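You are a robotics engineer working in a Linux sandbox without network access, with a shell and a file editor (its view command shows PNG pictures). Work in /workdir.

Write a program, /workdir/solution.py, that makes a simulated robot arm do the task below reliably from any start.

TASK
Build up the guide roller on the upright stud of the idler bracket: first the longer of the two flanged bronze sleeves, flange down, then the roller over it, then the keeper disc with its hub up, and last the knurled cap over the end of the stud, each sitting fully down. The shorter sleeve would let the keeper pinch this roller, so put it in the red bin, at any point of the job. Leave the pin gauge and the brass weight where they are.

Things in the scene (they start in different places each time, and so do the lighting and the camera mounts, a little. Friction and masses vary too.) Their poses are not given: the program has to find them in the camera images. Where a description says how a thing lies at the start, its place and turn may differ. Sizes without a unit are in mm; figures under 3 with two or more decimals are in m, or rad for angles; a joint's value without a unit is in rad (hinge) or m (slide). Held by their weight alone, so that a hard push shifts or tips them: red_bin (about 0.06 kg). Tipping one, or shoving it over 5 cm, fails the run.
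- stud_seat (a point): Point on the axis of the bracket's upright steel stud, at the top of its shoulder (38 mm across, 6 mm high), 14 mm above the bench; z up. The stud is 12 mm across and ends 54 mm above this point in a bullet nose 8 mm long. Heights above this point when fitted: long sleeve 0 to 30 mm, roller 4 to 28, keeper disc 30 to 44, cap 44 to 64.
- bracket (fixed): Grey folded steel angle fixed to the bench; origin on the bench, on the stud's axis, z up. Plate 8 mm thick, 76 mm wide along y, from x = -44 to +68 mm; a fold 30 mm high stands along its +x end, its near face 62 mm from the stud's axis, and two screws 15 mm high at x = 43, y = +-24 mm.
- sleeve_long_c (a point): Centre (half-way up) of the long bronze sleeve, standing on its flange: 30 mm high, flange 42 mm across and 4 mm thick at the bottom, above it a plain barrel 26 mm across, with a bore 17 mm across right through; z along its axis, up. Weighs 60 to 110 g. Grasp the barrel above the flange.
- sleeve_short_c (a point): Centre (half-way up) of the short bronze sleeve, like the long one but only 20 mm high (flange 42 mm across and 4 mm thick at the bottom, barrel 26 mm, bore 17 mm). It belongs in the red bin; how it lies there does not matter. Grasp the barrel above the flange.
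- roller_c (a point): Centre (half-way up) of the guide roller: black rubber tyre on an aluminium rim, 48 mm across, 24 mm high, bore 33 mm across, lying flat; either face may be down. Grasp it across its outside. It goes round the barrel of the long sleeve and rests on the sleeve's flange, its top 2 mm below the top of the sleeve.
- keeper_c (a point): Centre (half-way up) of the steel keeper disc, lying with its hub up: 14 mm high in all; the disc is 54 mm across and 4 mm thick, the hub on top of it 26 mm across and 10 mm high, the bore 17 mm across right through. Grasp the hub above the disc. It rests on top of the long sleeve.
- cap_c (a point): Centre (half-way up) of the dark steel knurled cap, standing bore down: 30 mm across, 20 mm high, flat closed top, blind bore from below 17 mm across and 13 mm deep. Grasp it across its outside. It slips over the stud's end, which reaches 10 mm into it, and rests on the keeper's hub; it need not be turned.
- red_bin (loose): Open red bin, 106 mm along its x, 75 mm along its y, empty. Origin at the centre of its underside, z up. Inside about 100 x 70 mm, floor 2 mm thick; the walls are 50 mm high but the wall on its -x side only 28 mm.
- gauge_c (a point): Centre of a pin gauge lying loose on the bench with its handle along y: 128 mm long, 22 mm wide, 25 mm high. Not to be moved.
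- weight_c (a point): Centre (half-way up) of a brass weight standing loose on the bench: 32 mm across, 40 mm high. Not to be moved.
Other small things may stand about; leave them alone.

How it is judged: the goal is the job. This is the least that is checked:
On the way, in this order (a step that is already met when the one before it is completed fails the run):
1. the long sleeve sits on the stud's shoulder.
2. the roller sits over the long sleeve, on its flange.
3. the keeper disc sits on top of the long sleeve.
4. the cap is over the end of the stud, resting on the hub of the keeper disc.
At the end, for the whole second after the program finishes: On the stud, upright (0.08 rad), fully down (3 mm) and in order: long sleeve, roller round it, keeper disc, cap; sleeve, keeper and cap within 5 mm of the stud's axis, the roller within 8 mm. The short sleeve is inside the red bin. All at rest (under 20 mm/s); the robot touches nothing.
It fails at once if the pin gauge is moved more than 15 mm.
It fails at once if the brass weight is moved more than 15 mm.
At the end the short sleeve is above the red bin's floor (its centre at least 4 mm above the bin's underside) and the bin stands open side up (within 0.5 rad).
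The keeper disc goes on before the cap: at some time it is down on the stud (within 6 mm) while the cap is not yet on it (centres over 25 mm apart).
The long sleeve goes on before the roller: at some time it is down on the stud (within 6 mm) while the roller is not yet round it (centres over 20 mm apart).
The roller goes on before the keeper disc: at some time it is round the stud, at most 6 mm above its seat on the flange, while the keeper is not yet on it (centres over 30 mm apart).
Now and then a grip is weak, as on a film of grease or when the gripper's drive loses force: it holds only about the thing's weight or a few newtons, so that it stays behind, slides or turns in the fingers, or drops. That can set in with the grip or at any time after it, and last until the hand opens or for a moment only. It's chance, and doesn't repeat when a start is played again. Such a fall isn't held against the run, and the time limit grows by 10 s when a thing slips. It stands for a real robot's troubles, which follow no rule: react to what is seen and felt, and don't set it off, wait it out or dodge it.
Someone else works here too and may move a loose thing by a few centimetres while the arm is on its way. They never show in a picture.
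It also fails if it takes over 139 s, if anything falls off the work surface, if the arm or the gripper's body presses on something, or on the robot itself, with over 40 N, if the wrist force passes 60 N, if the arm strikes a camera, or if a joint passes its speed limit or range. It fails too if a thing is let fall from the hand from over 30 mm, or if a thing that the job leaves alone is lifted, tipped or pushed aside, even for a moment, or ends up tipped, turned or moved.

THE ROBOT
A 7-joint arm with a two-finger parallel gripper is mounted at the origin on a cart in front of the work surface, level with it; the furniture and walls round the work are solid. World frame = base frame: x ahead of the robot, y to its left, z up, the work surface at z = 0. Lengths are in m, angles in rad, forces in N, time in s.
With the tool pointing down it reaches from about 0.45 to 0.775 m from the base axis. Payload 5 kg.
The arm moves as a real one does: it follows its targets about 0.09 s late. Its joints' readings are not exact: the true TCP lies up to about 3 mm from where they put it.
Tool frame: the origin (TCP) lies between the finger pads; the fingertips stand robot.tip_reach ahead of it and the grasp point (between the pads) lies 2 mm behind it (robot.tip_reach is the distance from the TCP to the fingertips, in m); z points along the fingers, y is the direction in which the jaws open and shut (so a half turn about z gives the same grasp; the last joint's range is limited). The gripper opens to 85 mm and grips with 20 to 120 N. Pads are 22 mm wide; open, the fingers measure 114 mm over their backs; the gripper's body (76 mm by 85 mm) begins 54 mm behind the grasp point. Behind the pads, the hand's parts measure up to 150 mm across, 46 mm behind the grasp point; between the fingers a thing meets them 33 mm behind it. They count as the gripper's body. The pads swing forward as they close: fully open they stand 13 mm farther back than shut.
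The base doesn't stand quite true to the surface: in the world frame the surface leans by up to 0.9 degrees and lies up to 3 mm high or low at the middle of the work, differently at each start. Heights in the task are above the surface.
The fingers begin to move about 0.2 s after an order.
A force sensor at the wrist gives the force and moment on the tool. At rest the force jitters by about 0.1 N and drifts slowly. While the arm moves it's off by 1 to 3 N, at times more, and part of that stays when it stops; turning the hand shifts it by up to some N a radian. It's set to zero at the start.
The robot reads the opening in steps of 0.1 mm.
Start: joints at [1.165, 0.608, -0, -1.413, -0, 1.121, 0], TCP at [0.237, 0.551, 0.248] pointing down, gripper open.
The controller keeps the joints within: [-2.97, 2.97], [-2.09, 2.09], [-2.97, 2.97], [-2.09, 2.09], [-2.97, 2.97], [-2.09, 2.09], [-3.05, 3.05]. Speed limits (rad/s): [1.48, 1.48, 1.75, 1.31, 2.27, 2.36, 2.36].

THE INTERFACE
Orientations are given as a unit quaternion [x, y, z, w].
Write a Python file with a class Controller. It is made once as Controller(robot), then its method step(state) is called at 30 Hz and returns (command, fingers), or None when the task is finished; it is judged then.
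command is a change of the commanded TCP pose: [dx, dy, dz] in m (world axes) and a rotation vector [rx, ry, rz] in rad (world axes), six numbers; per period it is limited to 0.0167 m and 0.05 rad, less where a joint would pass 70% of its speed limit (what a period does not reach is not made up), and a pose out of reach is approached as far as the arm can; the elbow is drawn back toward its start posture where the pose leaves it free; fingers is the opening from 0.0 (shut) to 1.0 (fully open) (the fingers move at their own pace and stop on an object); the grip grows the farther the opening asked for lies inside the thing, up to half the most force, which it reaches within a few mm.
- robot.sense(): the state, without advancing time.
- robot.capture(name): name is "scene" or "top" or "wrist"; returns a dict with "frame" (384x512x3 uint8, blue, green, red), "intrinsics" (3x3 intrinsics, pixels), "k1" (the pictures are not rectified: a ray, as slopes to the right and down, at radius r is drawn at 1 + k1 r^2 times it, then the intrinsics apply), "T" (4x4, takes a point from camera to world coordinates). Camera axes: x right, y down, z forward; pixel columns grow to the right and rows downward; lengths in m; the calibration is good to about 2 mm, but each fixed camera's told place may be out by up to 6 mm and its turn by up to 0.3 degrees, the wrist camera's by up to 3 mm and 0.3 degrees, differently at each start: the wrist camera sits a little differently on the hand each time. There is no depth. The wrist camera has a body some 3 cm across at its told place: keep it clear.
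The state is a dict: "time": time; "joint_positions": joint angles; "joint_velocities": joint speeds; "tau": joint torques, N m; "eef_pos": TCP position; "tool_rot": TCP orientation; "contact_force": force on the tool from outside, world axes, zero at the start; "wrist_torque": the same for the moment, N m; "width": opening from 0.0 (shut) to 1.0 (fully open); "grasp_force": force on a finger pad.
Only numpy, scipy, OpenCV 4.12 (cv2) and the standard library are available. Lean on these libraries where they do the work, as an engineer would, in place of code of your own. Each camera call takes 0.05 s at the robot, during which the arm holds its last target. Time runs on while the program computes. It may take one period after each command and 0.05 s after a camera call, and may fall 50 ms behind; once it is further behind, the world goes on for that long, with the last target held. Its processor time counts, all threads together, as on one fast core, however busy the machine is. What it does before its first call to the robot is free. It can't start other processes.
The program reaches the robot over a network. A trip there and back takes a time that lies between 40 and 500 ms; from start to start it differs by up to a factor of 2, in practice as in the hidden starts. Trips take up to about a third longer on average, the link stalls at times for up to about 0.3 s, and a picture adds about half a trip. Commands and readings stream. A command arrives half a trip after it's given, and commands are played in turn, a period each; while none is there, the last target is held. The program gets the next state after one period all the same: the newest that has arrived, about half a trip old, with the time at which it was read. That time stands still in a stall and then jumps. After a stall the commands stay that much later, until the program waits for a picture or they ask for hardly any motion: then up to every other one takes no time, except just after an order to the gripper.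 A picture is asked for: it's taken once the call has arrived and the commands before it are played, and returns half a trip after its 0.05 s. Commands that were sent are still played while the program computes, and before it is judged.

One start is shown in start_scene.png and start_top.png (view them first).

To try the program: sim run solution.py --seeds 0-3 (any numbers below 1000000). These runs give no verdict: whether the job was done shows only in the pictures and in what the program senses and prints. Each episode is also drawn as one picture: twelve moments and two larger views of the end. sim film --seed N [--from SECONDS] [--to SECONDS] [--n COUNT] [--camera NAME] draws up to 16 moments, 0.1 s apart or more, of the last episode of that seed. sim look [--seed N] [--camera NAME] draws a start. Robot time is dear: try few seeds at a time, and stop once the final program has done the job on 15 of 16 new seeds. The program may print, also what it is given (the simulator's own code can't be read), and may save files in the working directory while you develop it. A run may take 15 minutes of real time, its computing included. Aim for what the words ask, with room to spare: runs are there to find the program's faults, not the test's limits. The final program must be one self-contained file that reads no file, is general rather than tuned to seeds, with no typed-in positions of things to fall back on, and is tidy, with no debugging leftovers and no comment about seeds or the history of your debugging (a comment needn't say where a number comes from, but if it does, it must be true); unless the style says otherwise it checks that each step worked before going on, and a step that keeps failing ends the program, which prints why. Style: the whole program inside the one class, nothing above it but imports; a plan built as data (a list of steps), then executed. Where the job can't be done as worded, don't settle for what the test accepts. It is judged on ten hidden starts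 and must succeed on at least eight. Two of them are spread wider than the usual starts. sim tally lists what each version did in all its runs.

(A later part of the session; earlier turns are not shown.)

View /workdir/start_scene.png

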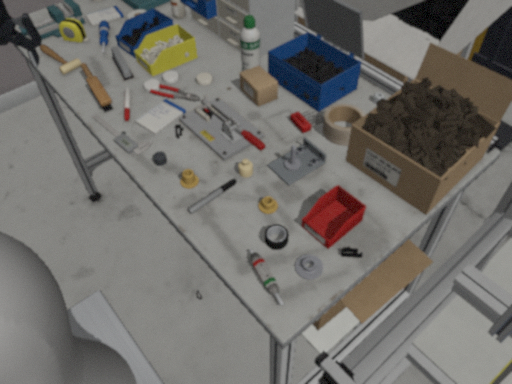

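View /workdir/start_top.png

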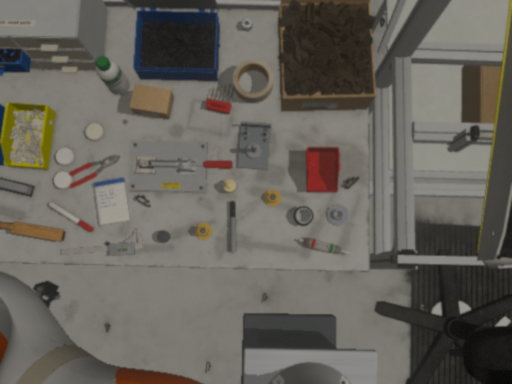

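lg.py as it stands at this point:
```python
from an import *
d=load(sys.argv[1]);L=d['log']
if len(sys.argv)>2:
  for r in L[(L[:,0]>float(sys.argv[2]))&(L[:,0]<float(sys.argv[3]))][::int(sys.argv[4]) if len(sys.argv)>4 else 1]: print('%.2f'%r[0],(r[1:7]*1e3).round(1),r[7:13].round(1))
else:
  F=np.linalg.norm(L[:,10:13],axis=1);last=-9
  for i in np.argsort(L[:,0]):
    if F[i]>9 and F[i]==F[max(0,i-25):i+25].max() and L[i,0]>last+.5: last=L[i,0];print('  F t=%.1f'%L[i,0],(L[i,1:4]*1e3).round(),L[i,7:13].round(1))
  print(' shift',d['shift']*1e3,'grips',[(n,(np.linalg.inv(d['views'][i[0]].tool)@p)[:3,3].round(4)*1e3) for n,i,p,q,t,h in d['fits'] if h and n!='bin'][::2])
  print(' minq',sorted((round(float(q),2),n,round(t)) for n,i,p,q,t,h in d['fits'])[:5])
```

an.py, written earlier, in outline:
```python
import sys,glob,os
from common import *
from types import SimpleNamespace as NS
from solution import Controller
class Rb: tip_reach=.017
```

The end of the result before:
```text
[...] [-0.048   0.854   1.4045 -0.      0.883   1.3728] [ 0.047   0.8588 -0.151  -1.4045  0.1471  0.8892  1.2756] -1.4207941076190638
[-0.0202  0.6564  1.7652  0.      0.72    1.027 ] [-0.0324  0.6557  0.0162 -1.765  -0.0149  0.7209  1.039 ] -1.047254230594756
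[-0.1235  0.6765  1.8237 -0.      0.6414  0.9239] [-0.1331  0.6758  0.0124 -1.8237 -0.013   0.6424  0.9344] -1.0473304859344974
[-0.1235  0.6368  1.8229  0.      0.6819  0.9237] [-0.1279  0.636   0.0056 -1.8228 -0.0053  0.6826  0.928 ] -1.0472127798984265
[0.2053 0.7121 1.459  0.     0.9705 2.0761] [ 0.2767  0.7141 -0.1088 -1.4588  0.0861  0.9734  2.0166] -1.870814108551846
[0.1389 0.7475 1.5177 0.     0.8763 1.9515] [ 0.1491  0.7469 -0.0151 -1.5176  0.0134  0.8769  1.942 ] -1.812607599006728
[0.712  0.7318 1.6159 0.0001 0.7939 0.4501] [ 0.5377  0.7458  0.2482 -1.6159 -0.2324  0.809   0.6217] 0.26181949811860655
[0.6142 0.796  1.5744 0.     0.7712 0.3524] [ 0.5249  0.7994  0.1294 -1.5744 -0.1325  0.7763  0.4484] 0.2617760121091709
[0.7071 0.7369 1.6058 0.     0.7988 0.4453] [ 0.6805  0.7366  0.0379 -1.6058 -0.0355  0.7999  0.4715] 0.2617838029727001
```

```bash
cd /workdir; cat solution.py devtail.py > dev.py; sim run dev.py --seeds 8-9
cat > droptail.py <<'E'

_Dev = Controller
class Controller(_Dev):
    """drops chosen parts once, at a lean, from carrying height"""
    DROPS = %s
    def take(s, name, lean):
        yield from super().take(name, lean)
        if name in s.DROPS:
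            a = s.DROPS.pop(name)
            h = s.held
            if a:
                yield from s.move(s.over(s.target[:3,3], s.heading(s.target), (0,0,s.target[2,3]-.02), np.radians(a)))
                s.held=None; s.fingers=(h.width+.015)/s.STROKE
                for _ in range(20): yield np.zeros(6)
                s.poses[name]=s.tool()@h.grip
                raise s.Failed('TEST drop at lean')
            s.dropat=len(s.log)+22
    def step(s, st):
        r=super().step(st)
        if r is not None and 0<=len(s.log)-getattr(s,'dropat',1e9)<3: return r[0], r[1]+.2
        return r
E
mk(){ (cat solution.py devtail.py; sed "s/%s/$1/" droptail.py) > devd.py; }
mk "dict(short=0,long=0,roller=0,keeper=0,cap=0)"; sim run devd.py --seeds 10
```

```text
seed 8: ran (84.55 s, 1.15 s of it while the program computed)
  peaks (forces smoothed over 0.04 s; joint_speed as a share of its limit): {'wrist_N': 18.36, 'joint_speed': 0.56}; upsets: ['sleeve_long was moved 16 mm at 2.2 s']
  printed:
       0.0 s  survey: done
    tag 036d2e41_16756
       6.8 s  measure_stud: done
      20.8 s  discard short: done
      39.8 s  mount long: done
      58.9 s  mount roller: done
      71.5 s  mount keeper: done
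      82.9 s  mount cap: done
seed 9: ran (88.28 s, 0.84 s of it while the program computed)
  peaks (forces smoothed over 0.04 s; joint_speed as a share of its limit): {'wrist_N': 18.94, 'joint_speed': 0.56}; upsets: ['sleeve_long was moved 22 mm at 2.4 s']
  printed:
       0.0 s  survey: done
    tag 0360ef50_16756
       6.2 s  measure_stud: done
      21.4 s  discard short: done
      41.3 s  mount long: done
      58.8 s  mount roller: done
      72.0 s  mount keeper: done
      86.7 s  mount cap: done
seed 8 drawn, picture: /workdir/pics/film_28_8.png
seed 9 drawn, picture: /workdir/pics/film_28_9.png
2 run
seed 10: stopped at 139.01 s: out of time (139.01 s, 5.8 s of it while the program computed)
  peaks (forces smoothed over 0.04 s; joint_speed as a share of its limit): {'wrist_N': 29.93, 'joint_speed': 0.61}
  printed:
       0.0 s  survey: done
    tag 03867018_16897
       6.4 s  measure_stud: done
      15.1 s  discard short: it slipped from the fingers
      26.9 s  discard short: done
      33.4 s  mount long: it slipped from the fingers
      34.4 s  searching for the long
      54.9 s  mount long: done
      61.0 s  mount roller: it slipped from the fingers
      65.3 s  searching for the roller
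      76.1 s  standing the roller up
     100.7 s  mount roller: done
     108.8 s  mount keeper: it slipped from the fingers
     122.9 s  mount keeper: done
     130.7 s  mount cap: it slipped from the fingers
seed 10 drawn, picture: /workdir/pics/film_29_10.png
1 run
```

```bash
cd /workdir; for t in 036d2e41 0360ef50 03867018; do python3 lg.py $t; done; python3 an.py 03867018 60 92 | awk '$(NF-0)!=""' | cut -c1-110
```

View /workdir/m.png

```text
  F t=2.5 [398. 308. 190.] [85.  85.   0.  -5.   8.7  1.5]
  F t=12.8 [525.  23.  27.] [23.2 16.  58.2 -1.2  2.2 15.4]
  F t=28.0 [405. 364.  33.] [23.8 16.  47.8 -1.8  0.5 14.8]
  F t=45.9 [470. 277.  25.] [45.9 38.  35.2 -4.1 -0.6 25.8]
  F t=63.1 [431. 118.  25.] [22.6 16.  56.4 -2.5  1.6 19.8]
  F t=75.8 [425.  26.  23.] [27.4 20.  58.5 -2.5  2.  21.9]
 shift [ 0.7775 -0.1966 -0.2975] grips [('short', array([-1. ,  0.1, 25.7])), ('long', array([-0.9,  0.1, 31.6])), ('roller', array([-1.6,  0.1, 25.1])), ('keeper', array([-0.3, -0.2, 22.8])), ('cap', array([-1.6,  0.4, 23.6]))]
 minq [(0.61, 'bin', 15), (0.66, 'long', 9), (0.67, 'long', 29), (0.68, 'short', 14), (0.68, 'short', 15)]
  F t=11.3 [448.  83.  28.] [23.2 16.  57.9 -5.3 -0.9 20.6]
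  F t=28.5 [472.  -2.  34.] [23.6 16.  49.9 -4.4 -0.6 16.7]
  F t=47.6 [531.  89.  26.] [45.1 38.  58.1 -6.9 -1.5 27.7]
  F t=63.1 [440. 345.  25.] [22.6 16.  52.1 -4.6 -2.4 16.2]
  F t=77.8 [466. 257.  23.] [27.9 20.  51.4 -4.7 -1.6 16.8]
 shift [ 0.0731 -2.4506 -0.4412] grips [('short', array([-1.2,  0. , 26.1])), ('long', array([-1.6,  0.2, 32.7])), ('roller', array([-1.7,  0. , 25.2])), ('keeper', array([-0.2, -0.2, 23. ])), ('cap', array([-1.7,  0.4, 24. ]))]
 minq [(0.63, 'bin', 15), (0.68, 'long', 33), (0.7, 'long', 31), (0.72, 'long', 9), (0.72, 'short', 15)]
  F t=12.6 [416. 296.  31.] [22.9 16.  58.1 -1.9 -1.8 16.9]
  F t=19.7 [544. 160.  29.] [23.1 16.  57.5 -2.5 -1.1 17. ]
  F t=30.9 [452.  32.  34.] [23.6 16.  43.1 -2.8 -0.4 19.7]
  F t=43.0 [519.  81.  34.] [24.1 16.  46.6 -2.8 -0.4 17.9]
  F t=58.5 [504. -22.  26.] [46.1 38.  42.9 -4.4 -0.2 30.6]
  F t=74.6 [546.  92.  30.] [47.6 38.  29.5 -3.6 -1.8 26.5]
  F t=89.4 [443.  42.  27.] [46.1 38.  55.9 -5.4 -1.  35.2]
  F t=106.4 [384. 367.  29.] [22.9 16.  47.7 -1.4 -3.1 17.9]
  F t=114.2 [530. 243.  36.] [21.7 16.  56.3 -1.4 -3.4 10.3]
  F t=128.3 [490. -95.  23.] [27.8 20.  48.  -2.3  0.4 18.6]
 shift [ 1.7516  0.7084 -2.7828] grips [('short', array([-0.8,  0. , 25.1])), ('short', array([-1.9,  0.2, 25.8])), ('long', array([-1. ,  0.3, 32. ])), ('roller', array([-1.3,  0.1, 24.3])), ('roller', array([-1.1,  0.3, 24.2])), ('keeper', array([ 0.2, -0.1, 25.8])), ('cap', array([-1.4,  0.3, 23. ]))]
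 minq [(0.1, 'roller', 85), (0.11, 'roller', 65), (0.11, 'roller', 65), (0.17, 'roller', 85), (0.18, 'long', 34)]
shift [ 1.7516  0.7084 -2.7828]
63.0 roller [25] [574.6 175.8  44.5] tilt 92.0 q 0.61 
63.0 roller [25] [598.6 173.7  44.2] tilt 88.0 q 0.60 
63.0 roller [25] [638.1 117.5  49.5] tilt 87.4 q 0.82 
63.0 roller [25] [646.3 141.7  31.3] tilt 92.6 q 0.81 
63.0 roller [25] [620.6 164.5 -11. ] tilt 2.9 q 0.36 
63.0 roller [25] [618.5 163.2   1.4] tilt 4.6 q 0.30 
64.3 roller [26] [649.9 111.8  25.8] tilt 88.1 q 0.40 
64.3 roller [26] [651.6 135.8  26.4] tilt 91.9 q 0.40 
64.3 roller [26] [648.3 112.5   4.6] tilt 94.5 q 0.28 
64.3 roller [26] [655.1 135.5   2.3] tilt 85.5 q 0.29 
65.3 roller [27] [640.   75.1  51.3] tilt 86.0 q 0.11 
65.3 roller [27] [635.3  96.8  45.6] tilt 91.9 q 0.11 
65.3 roller [27] [639.4  93.6  31.6] tilt 89.2 q 0.29 
65.3 roller [27] [644.7  69.6  25.9] tilt 90.8 q 0.33 
65.3 roller [27] [617.3 157.2  16.7] tilt 9.1 q 0.37 
65.3 roller [27] [615.  156.8  16.9] tilt 7.7 q 0.38 
66.9 roller [28] [533.1  95.4  16.6] tilt 90.9 q 0.72 
66.9 roller [28] [555.9  88.2  15.7] tilt 89.5 q 0.68 
66.9 roller [28] [495.3 236.2  21.5] tilt 90.1 q 0.45 
66.9 roller [28] [479.7 217.8  25.5] tilt 89.9 q 0.45 
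66.9 roller [28] [613.5 172.9 -31.4] tilt 11.0 q 0.68 
66.9 roller [28] [613.5 171.3 -25. ] tilt 12.7 q 0.56 
70.4 roller [29] [556.3  86.4  22.2] tilt 89.2 q 0.75 
70.4 roller [29] [533.5  93.7  22.6] tilt 90.9 q 0.74 
70.4 roller [29] [546.  116.7  31.6] tilt 91.0 q 0.23 
70.4 roller [29] [566.4 103.9  31.4] tilt 89.2 q 0.23 
72.3 roller [30] [532.1  95.1  20.8] tilt 89.8 q 0.62 
72.3 roller [30] [555.   87.9  21.1] tilt 90.1 q 0.62 
72.3 roller [30] [551.2  89.7  27.6] tilt 88.3 q 0.22 
72.3 roller [30] [558.6 112.4  28.3] tilt 91.5 q 0.21 
72.3 roller [29, 30] [557.2  87.9  25.8] tilt 88.1 q 0.62 
72.3 roller [29, 30] [557.3  87.9  25.8] tilt 88.1 q 0.61 
72.3 roller [29, 30] [534.4  95.4  26.5] tilt 91.9 q 0.63 
85.1 roller [31] [442.4  42.2   1.9] tilt 1.0 q 0.87 
85.1 roller [31] [451.   57.8  25.7] tilt 78.7 q 0.17 
85.1 roller [31] [446.8  37.5  29.9] tilt 94.8 q 0.10 
85.1 roller [31] [452.2  26.5  26.6] tilt 89.6 q 0.23 
86.0 roller [32] [442.6  42.7   2.6] tilt 0.9 q 0.87 
86.0 roller [32] [446.2  41.5  27.6] tilt 90.6 q 0.37 
86.0 roller [32] [437.3  19.3  27.3] tilt 89.4 q 0.37 
86.0 roller [32] [441.5  42.7  22.7] tilt 91.4 q 0.24 
86.0 roller [31, 32] [442.9  42.3   3.8] tilt 0.9 q 0.89 
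86.0 roller [31, 32] [442.9  42.3   3.8] tilt 0.9 q 0.89 
86.0 roller [31, 32] [443.3  42.1  27.8] tilt 179.1 q 0.89 
90.5 roller [33] [442.6  43.5  85.4] tilt 1.0 q 0.78 [-1.2  0.3 24.3]
```

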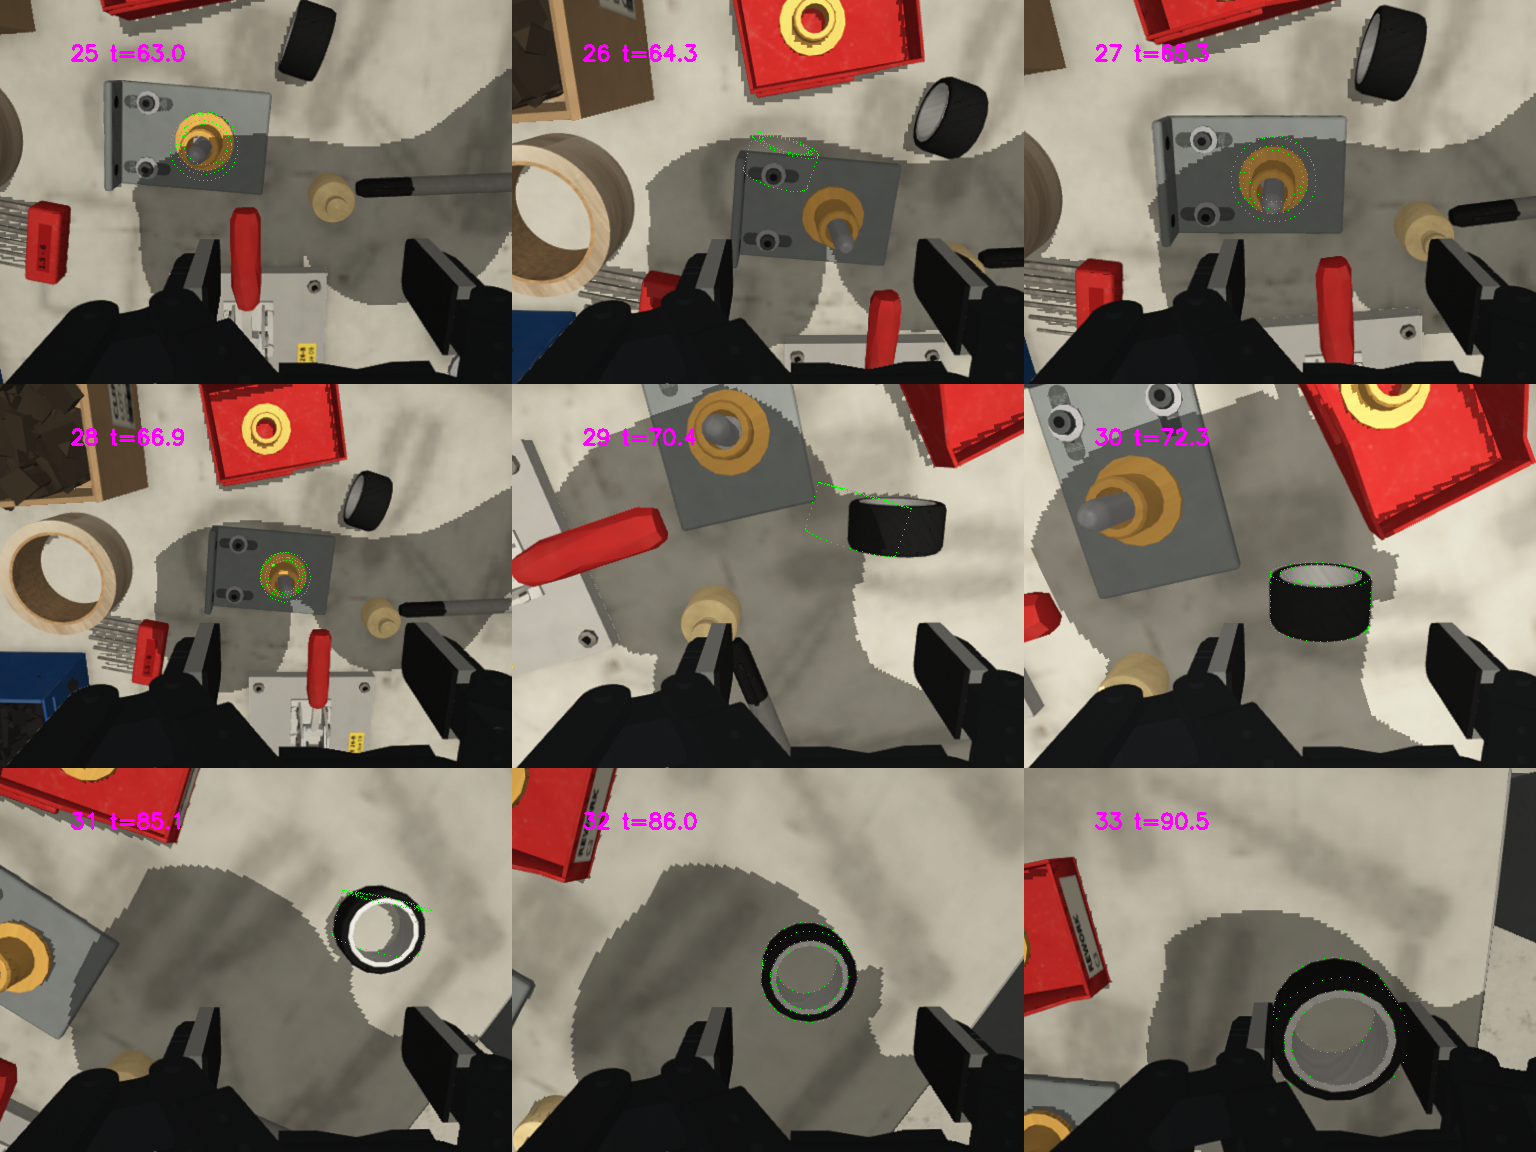

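```bash
cd /workdir; python3 an.py 03867018 12 58 >/dev/null; cp m.png m2.png; python3 - <<'E'
from an import *
d=load('03867018');V=d['views']
def cr(i,x,y,r=70): return cv2.resize((255*(V[i].frame[y-r:y+r,x-r:x+r]/255)**.5).astype('u1'),(640,640),interpolation=cv2.INTER_CUBIC)
ids={n:[i[0] for m,i,p,q,t,h in d['fits'] if m==n and h] for n in('cap','long','keeper')}
cv2.imwrite('m.png',np.vstack([np.hstack([cr(30,297,220),cr(29,385,140),cr(33,315,260,85)]),np.hstack([cr(ids['cap'][0],315,255),cr(ids['long'][0],315,245),cr(ids['keeper'][0],315,245,85)])]))
for f in sorted(glob.glob('d/run_*'),key=os.path.getmtime)[1:]:
    d=load(f[6:-4]);st=[p for n,i,p,*_ in d['fits'] if n=='stud'][-1];s=''
    for n in('long','roller','keeper','cap'):
        p=[p for m,i,p,*_ in d['fits'] if m==n]
        if p: s+=' %s %s z%.1f'%(n,((p[-1]-st)[:2,3]*1e3).round(1),(p[-2]-p[-1])[2,3]*1e3)
    print(s)
E
```

View /workdir/m.png

```text
 long [ 0.2 -0.5] z-0.2 roller [ 0.6 -1.7] z-1.6 keeper [ 0.2 -0.5] z-0.5 cap [-1.  -0.7] z-2.8
 long [ 0.  -1.2] z-0.1 roller [ 0.2 -2.6] z-2.6 keeper [ 0.1 -0.5] z-1.5 cap [ 0.4 -1.9] z-2.7
 long [ 0.1 -0.5] z0.4 roller [ 0.4 -1.7] z-1.2 keeper [-0.  -0.5] z-0.7 cap [ 0.4 -0.8] z-1.8
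 long [-0.1 -0.8] z-0.4 roller [ 0.2 -2.1] z-2.3 keeper [ 0.2 -0.9] z-1.6 cap [ 0.3 -0.8] z-2.5
 long [ 0.  -0.7] z-0.5 roller [ 0.3 -2. ] z-2.0 keeper [ 0.  -0.6] z-1.1 cap [ 0.2 -1.6] z-2.9
 long [-0.1 -0.7] z-1.6 roller [ 0.  -2.4] z-2.6 keeper [ 0.2 -0.8] z-1.3 cap [ 0.6 -2.2] z-3.4
 long [-0.2 -1.1] z0.2 roller [-0.4 -2.3] z-1.3 keeper [-0.4 -0.2] z0.2 cap [ 0.2 -1.3] z-1.8
 long [-0.1 -1.1] z0.5 roller [-0.1 -2.4] z-0.8 keeper [-0.2 -0.7] z-0.1 cap [ 0.6 -1.4] z-0.5
 long [ 0.4 -1.5] z-0.5 roller [ 0.8 -2.8] z-2.6 keeper [ 0.1 -1. ] z-1.3 cap [-63.2 -37. ] z2.0
```

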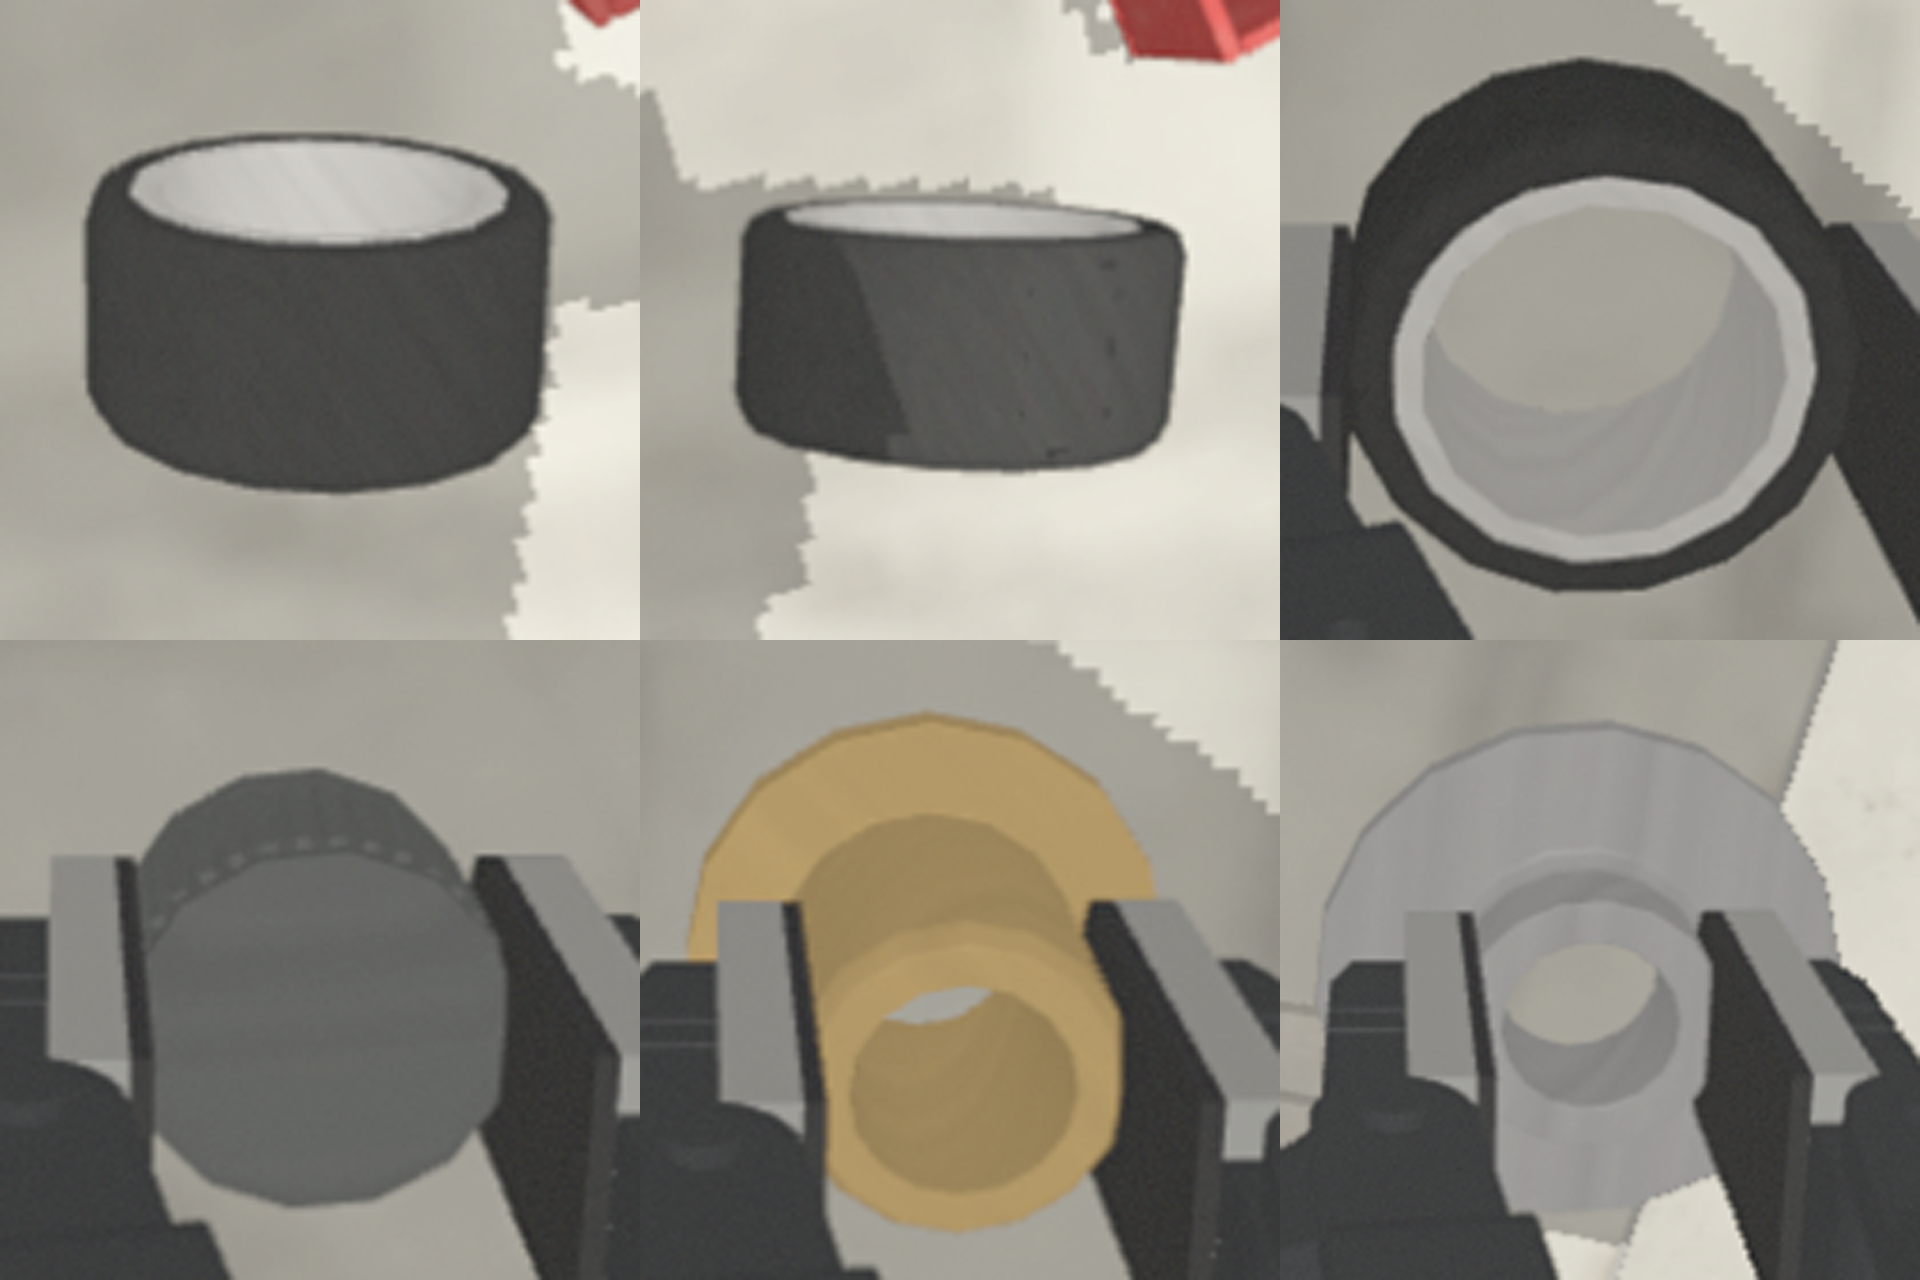

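```bash
cd /workdir; cat > t8.py <<'E'
from an import *
from scipy.optimize import least_squares
obs={n:[] for n in('long','roller','keeper','cap')}
for f in sorted(glob.glob('d/run_*'),key=os.path.getmtime)[1:]:
    d=load(f[6:-4]);L=d['log']
    for n in obs:
        F=[x for x in d['fits'] if x[0]==n and len(x[1])==2 and x[2][2,2]==1]
        if not F: continue
        _,ids,p,q,t,_=F[0];H=[x for x in d['fits'] if x[0]==n and x[5] and x[1][0]==ids[1]+1]
        if not H: continue
        vs=[C.analyse(d['views'][i],1.5) for i in ids+[ids[1]+1]]
        w=(L[:,0]>t)&(L[:,0]<vs[2].time);rise=vs[2].tool[2,3]-L[w,6].min()
        o=[]
        for v,up in zip(vs,(0,0,rise)):
            pp=C.fit(n,[v],C.pose((0,0,up))@p,others=C.hand(v)).pose
            pts,tan=C.outline(n,v,pp,1.5,C.hand(v));o.append((v,up)+C.nearest_edges(v,pp,pts,tan,3.5))
        obs[n].append((p[:3,3],o))
for n,O in obs.items():
    key=lambda q:np.c_[np.hypot(q[:,0],q[:,1]),q[:,2]].round(5)*1e3
    allk=np.vstack([key(x[2]) for p,o in O for x in o]).round(1);u,c=np.unique(allk,axis=0,return_counts=True)
    zs={z for r in C.SHAPES[n]['rings'] for z in r[2:]};rims=[tuple(k) for k,m in zip(u,c) if m>60 and k[1] in zs]
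    idx=[[np.array([rims.index(tuple(k)) if tuple(k) in rims else -1 for k in key(x[2]).round(1)]) for x in o] for p,o in O]
    m=len(rims)
    def res(x):
        out=[];dr=np.r_[x[:m],0];dz=np.r_[x[m:2*m],0]
        for j,(p,o) in enumerate(O):
            e=x[2*m+5*j:][:5]
            for (v,up,pts,px,nn),ii in zip(o,idx[j]):
                q=pts.copy();q[:,:2]*=(1+dr[ii]*1e-3/np.hypot(q[:,0],q[:,1]))[:,None];q[:,2]+=dz[ii]*1e-3
                W=q+p+e[:3]*1e-3+[0,0,up]+(v.tool[:3,1]*e[3]*1e-3+v.tool[:3,0]*e[4]*1e-3 if up else 0)
                out.append(((C.project(v,W)-px)*nn).sum(1)[ii>=0])
            out.append([e[4]*5])
        return np.concatenate(out+[x[m:2*m]*8])
    r=least_squares(res,np.zeros(2*m+5*len(O)),loss='soft_l1',f_scale=.7);x=r.x
    print(n,len(O),[(tuple(map(float,k)),round(float(k[0]+x[i]),2),round(float(k[1]+x[m+i]),2)) for i,k in enumerate(rims)],x[2*m:].reshape(-1,5).mean(0))
E
python3 t8.py
```

```text
long 8 [((8.5, 0.0), 8.68, 0.04), ((8.5, 30.0), 8.42, 29.96), ((12.7, 4.0), 12.84, 4.61), ((12.7, 30.0), 12.64, 28.26), ((20.7, 0.0), 20.54, 1.05), ((20.7, 4.0), 20.8, 2.58)] [ 0.0477 -0.021   0.7698 -0.2657 -0.1183]
roller 8 [((16.5, 0.0), 16.37, 0.55), ((16.5, 24.0), 16.31, 23.87), ((19.0, 24.0), 18.97, 23.98), ((23.5, 0.0), 23.51, 3.29), ((23.5, 24.0), 22.91, 23.48)] [-0.0251 -0.03   -0.1277 -0.343  -0.1865]
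keeper 9 [((8.5, 0.0), 8.47, 0.31), ((8.5, 14.0), 8.49, 13.69), ((12.7, 4.0), 12.78, 4.75), ((12.7, 14.0), 12.72, 13.81), ((26.6, 0.0), 26.62, 0.15), ((26.6, 4.0), 26.6, 3.73)] [ 0.0181  0.0087  0.0842 -0.2367 -0.2462]
cap 9 [((14.7, 0.0), 14.69, 1.06), ((14.7, 20.0), 14.66, 18.94)] [ 0.0514 -0.0449  1.0269 -0.1903 -0.2459]
```

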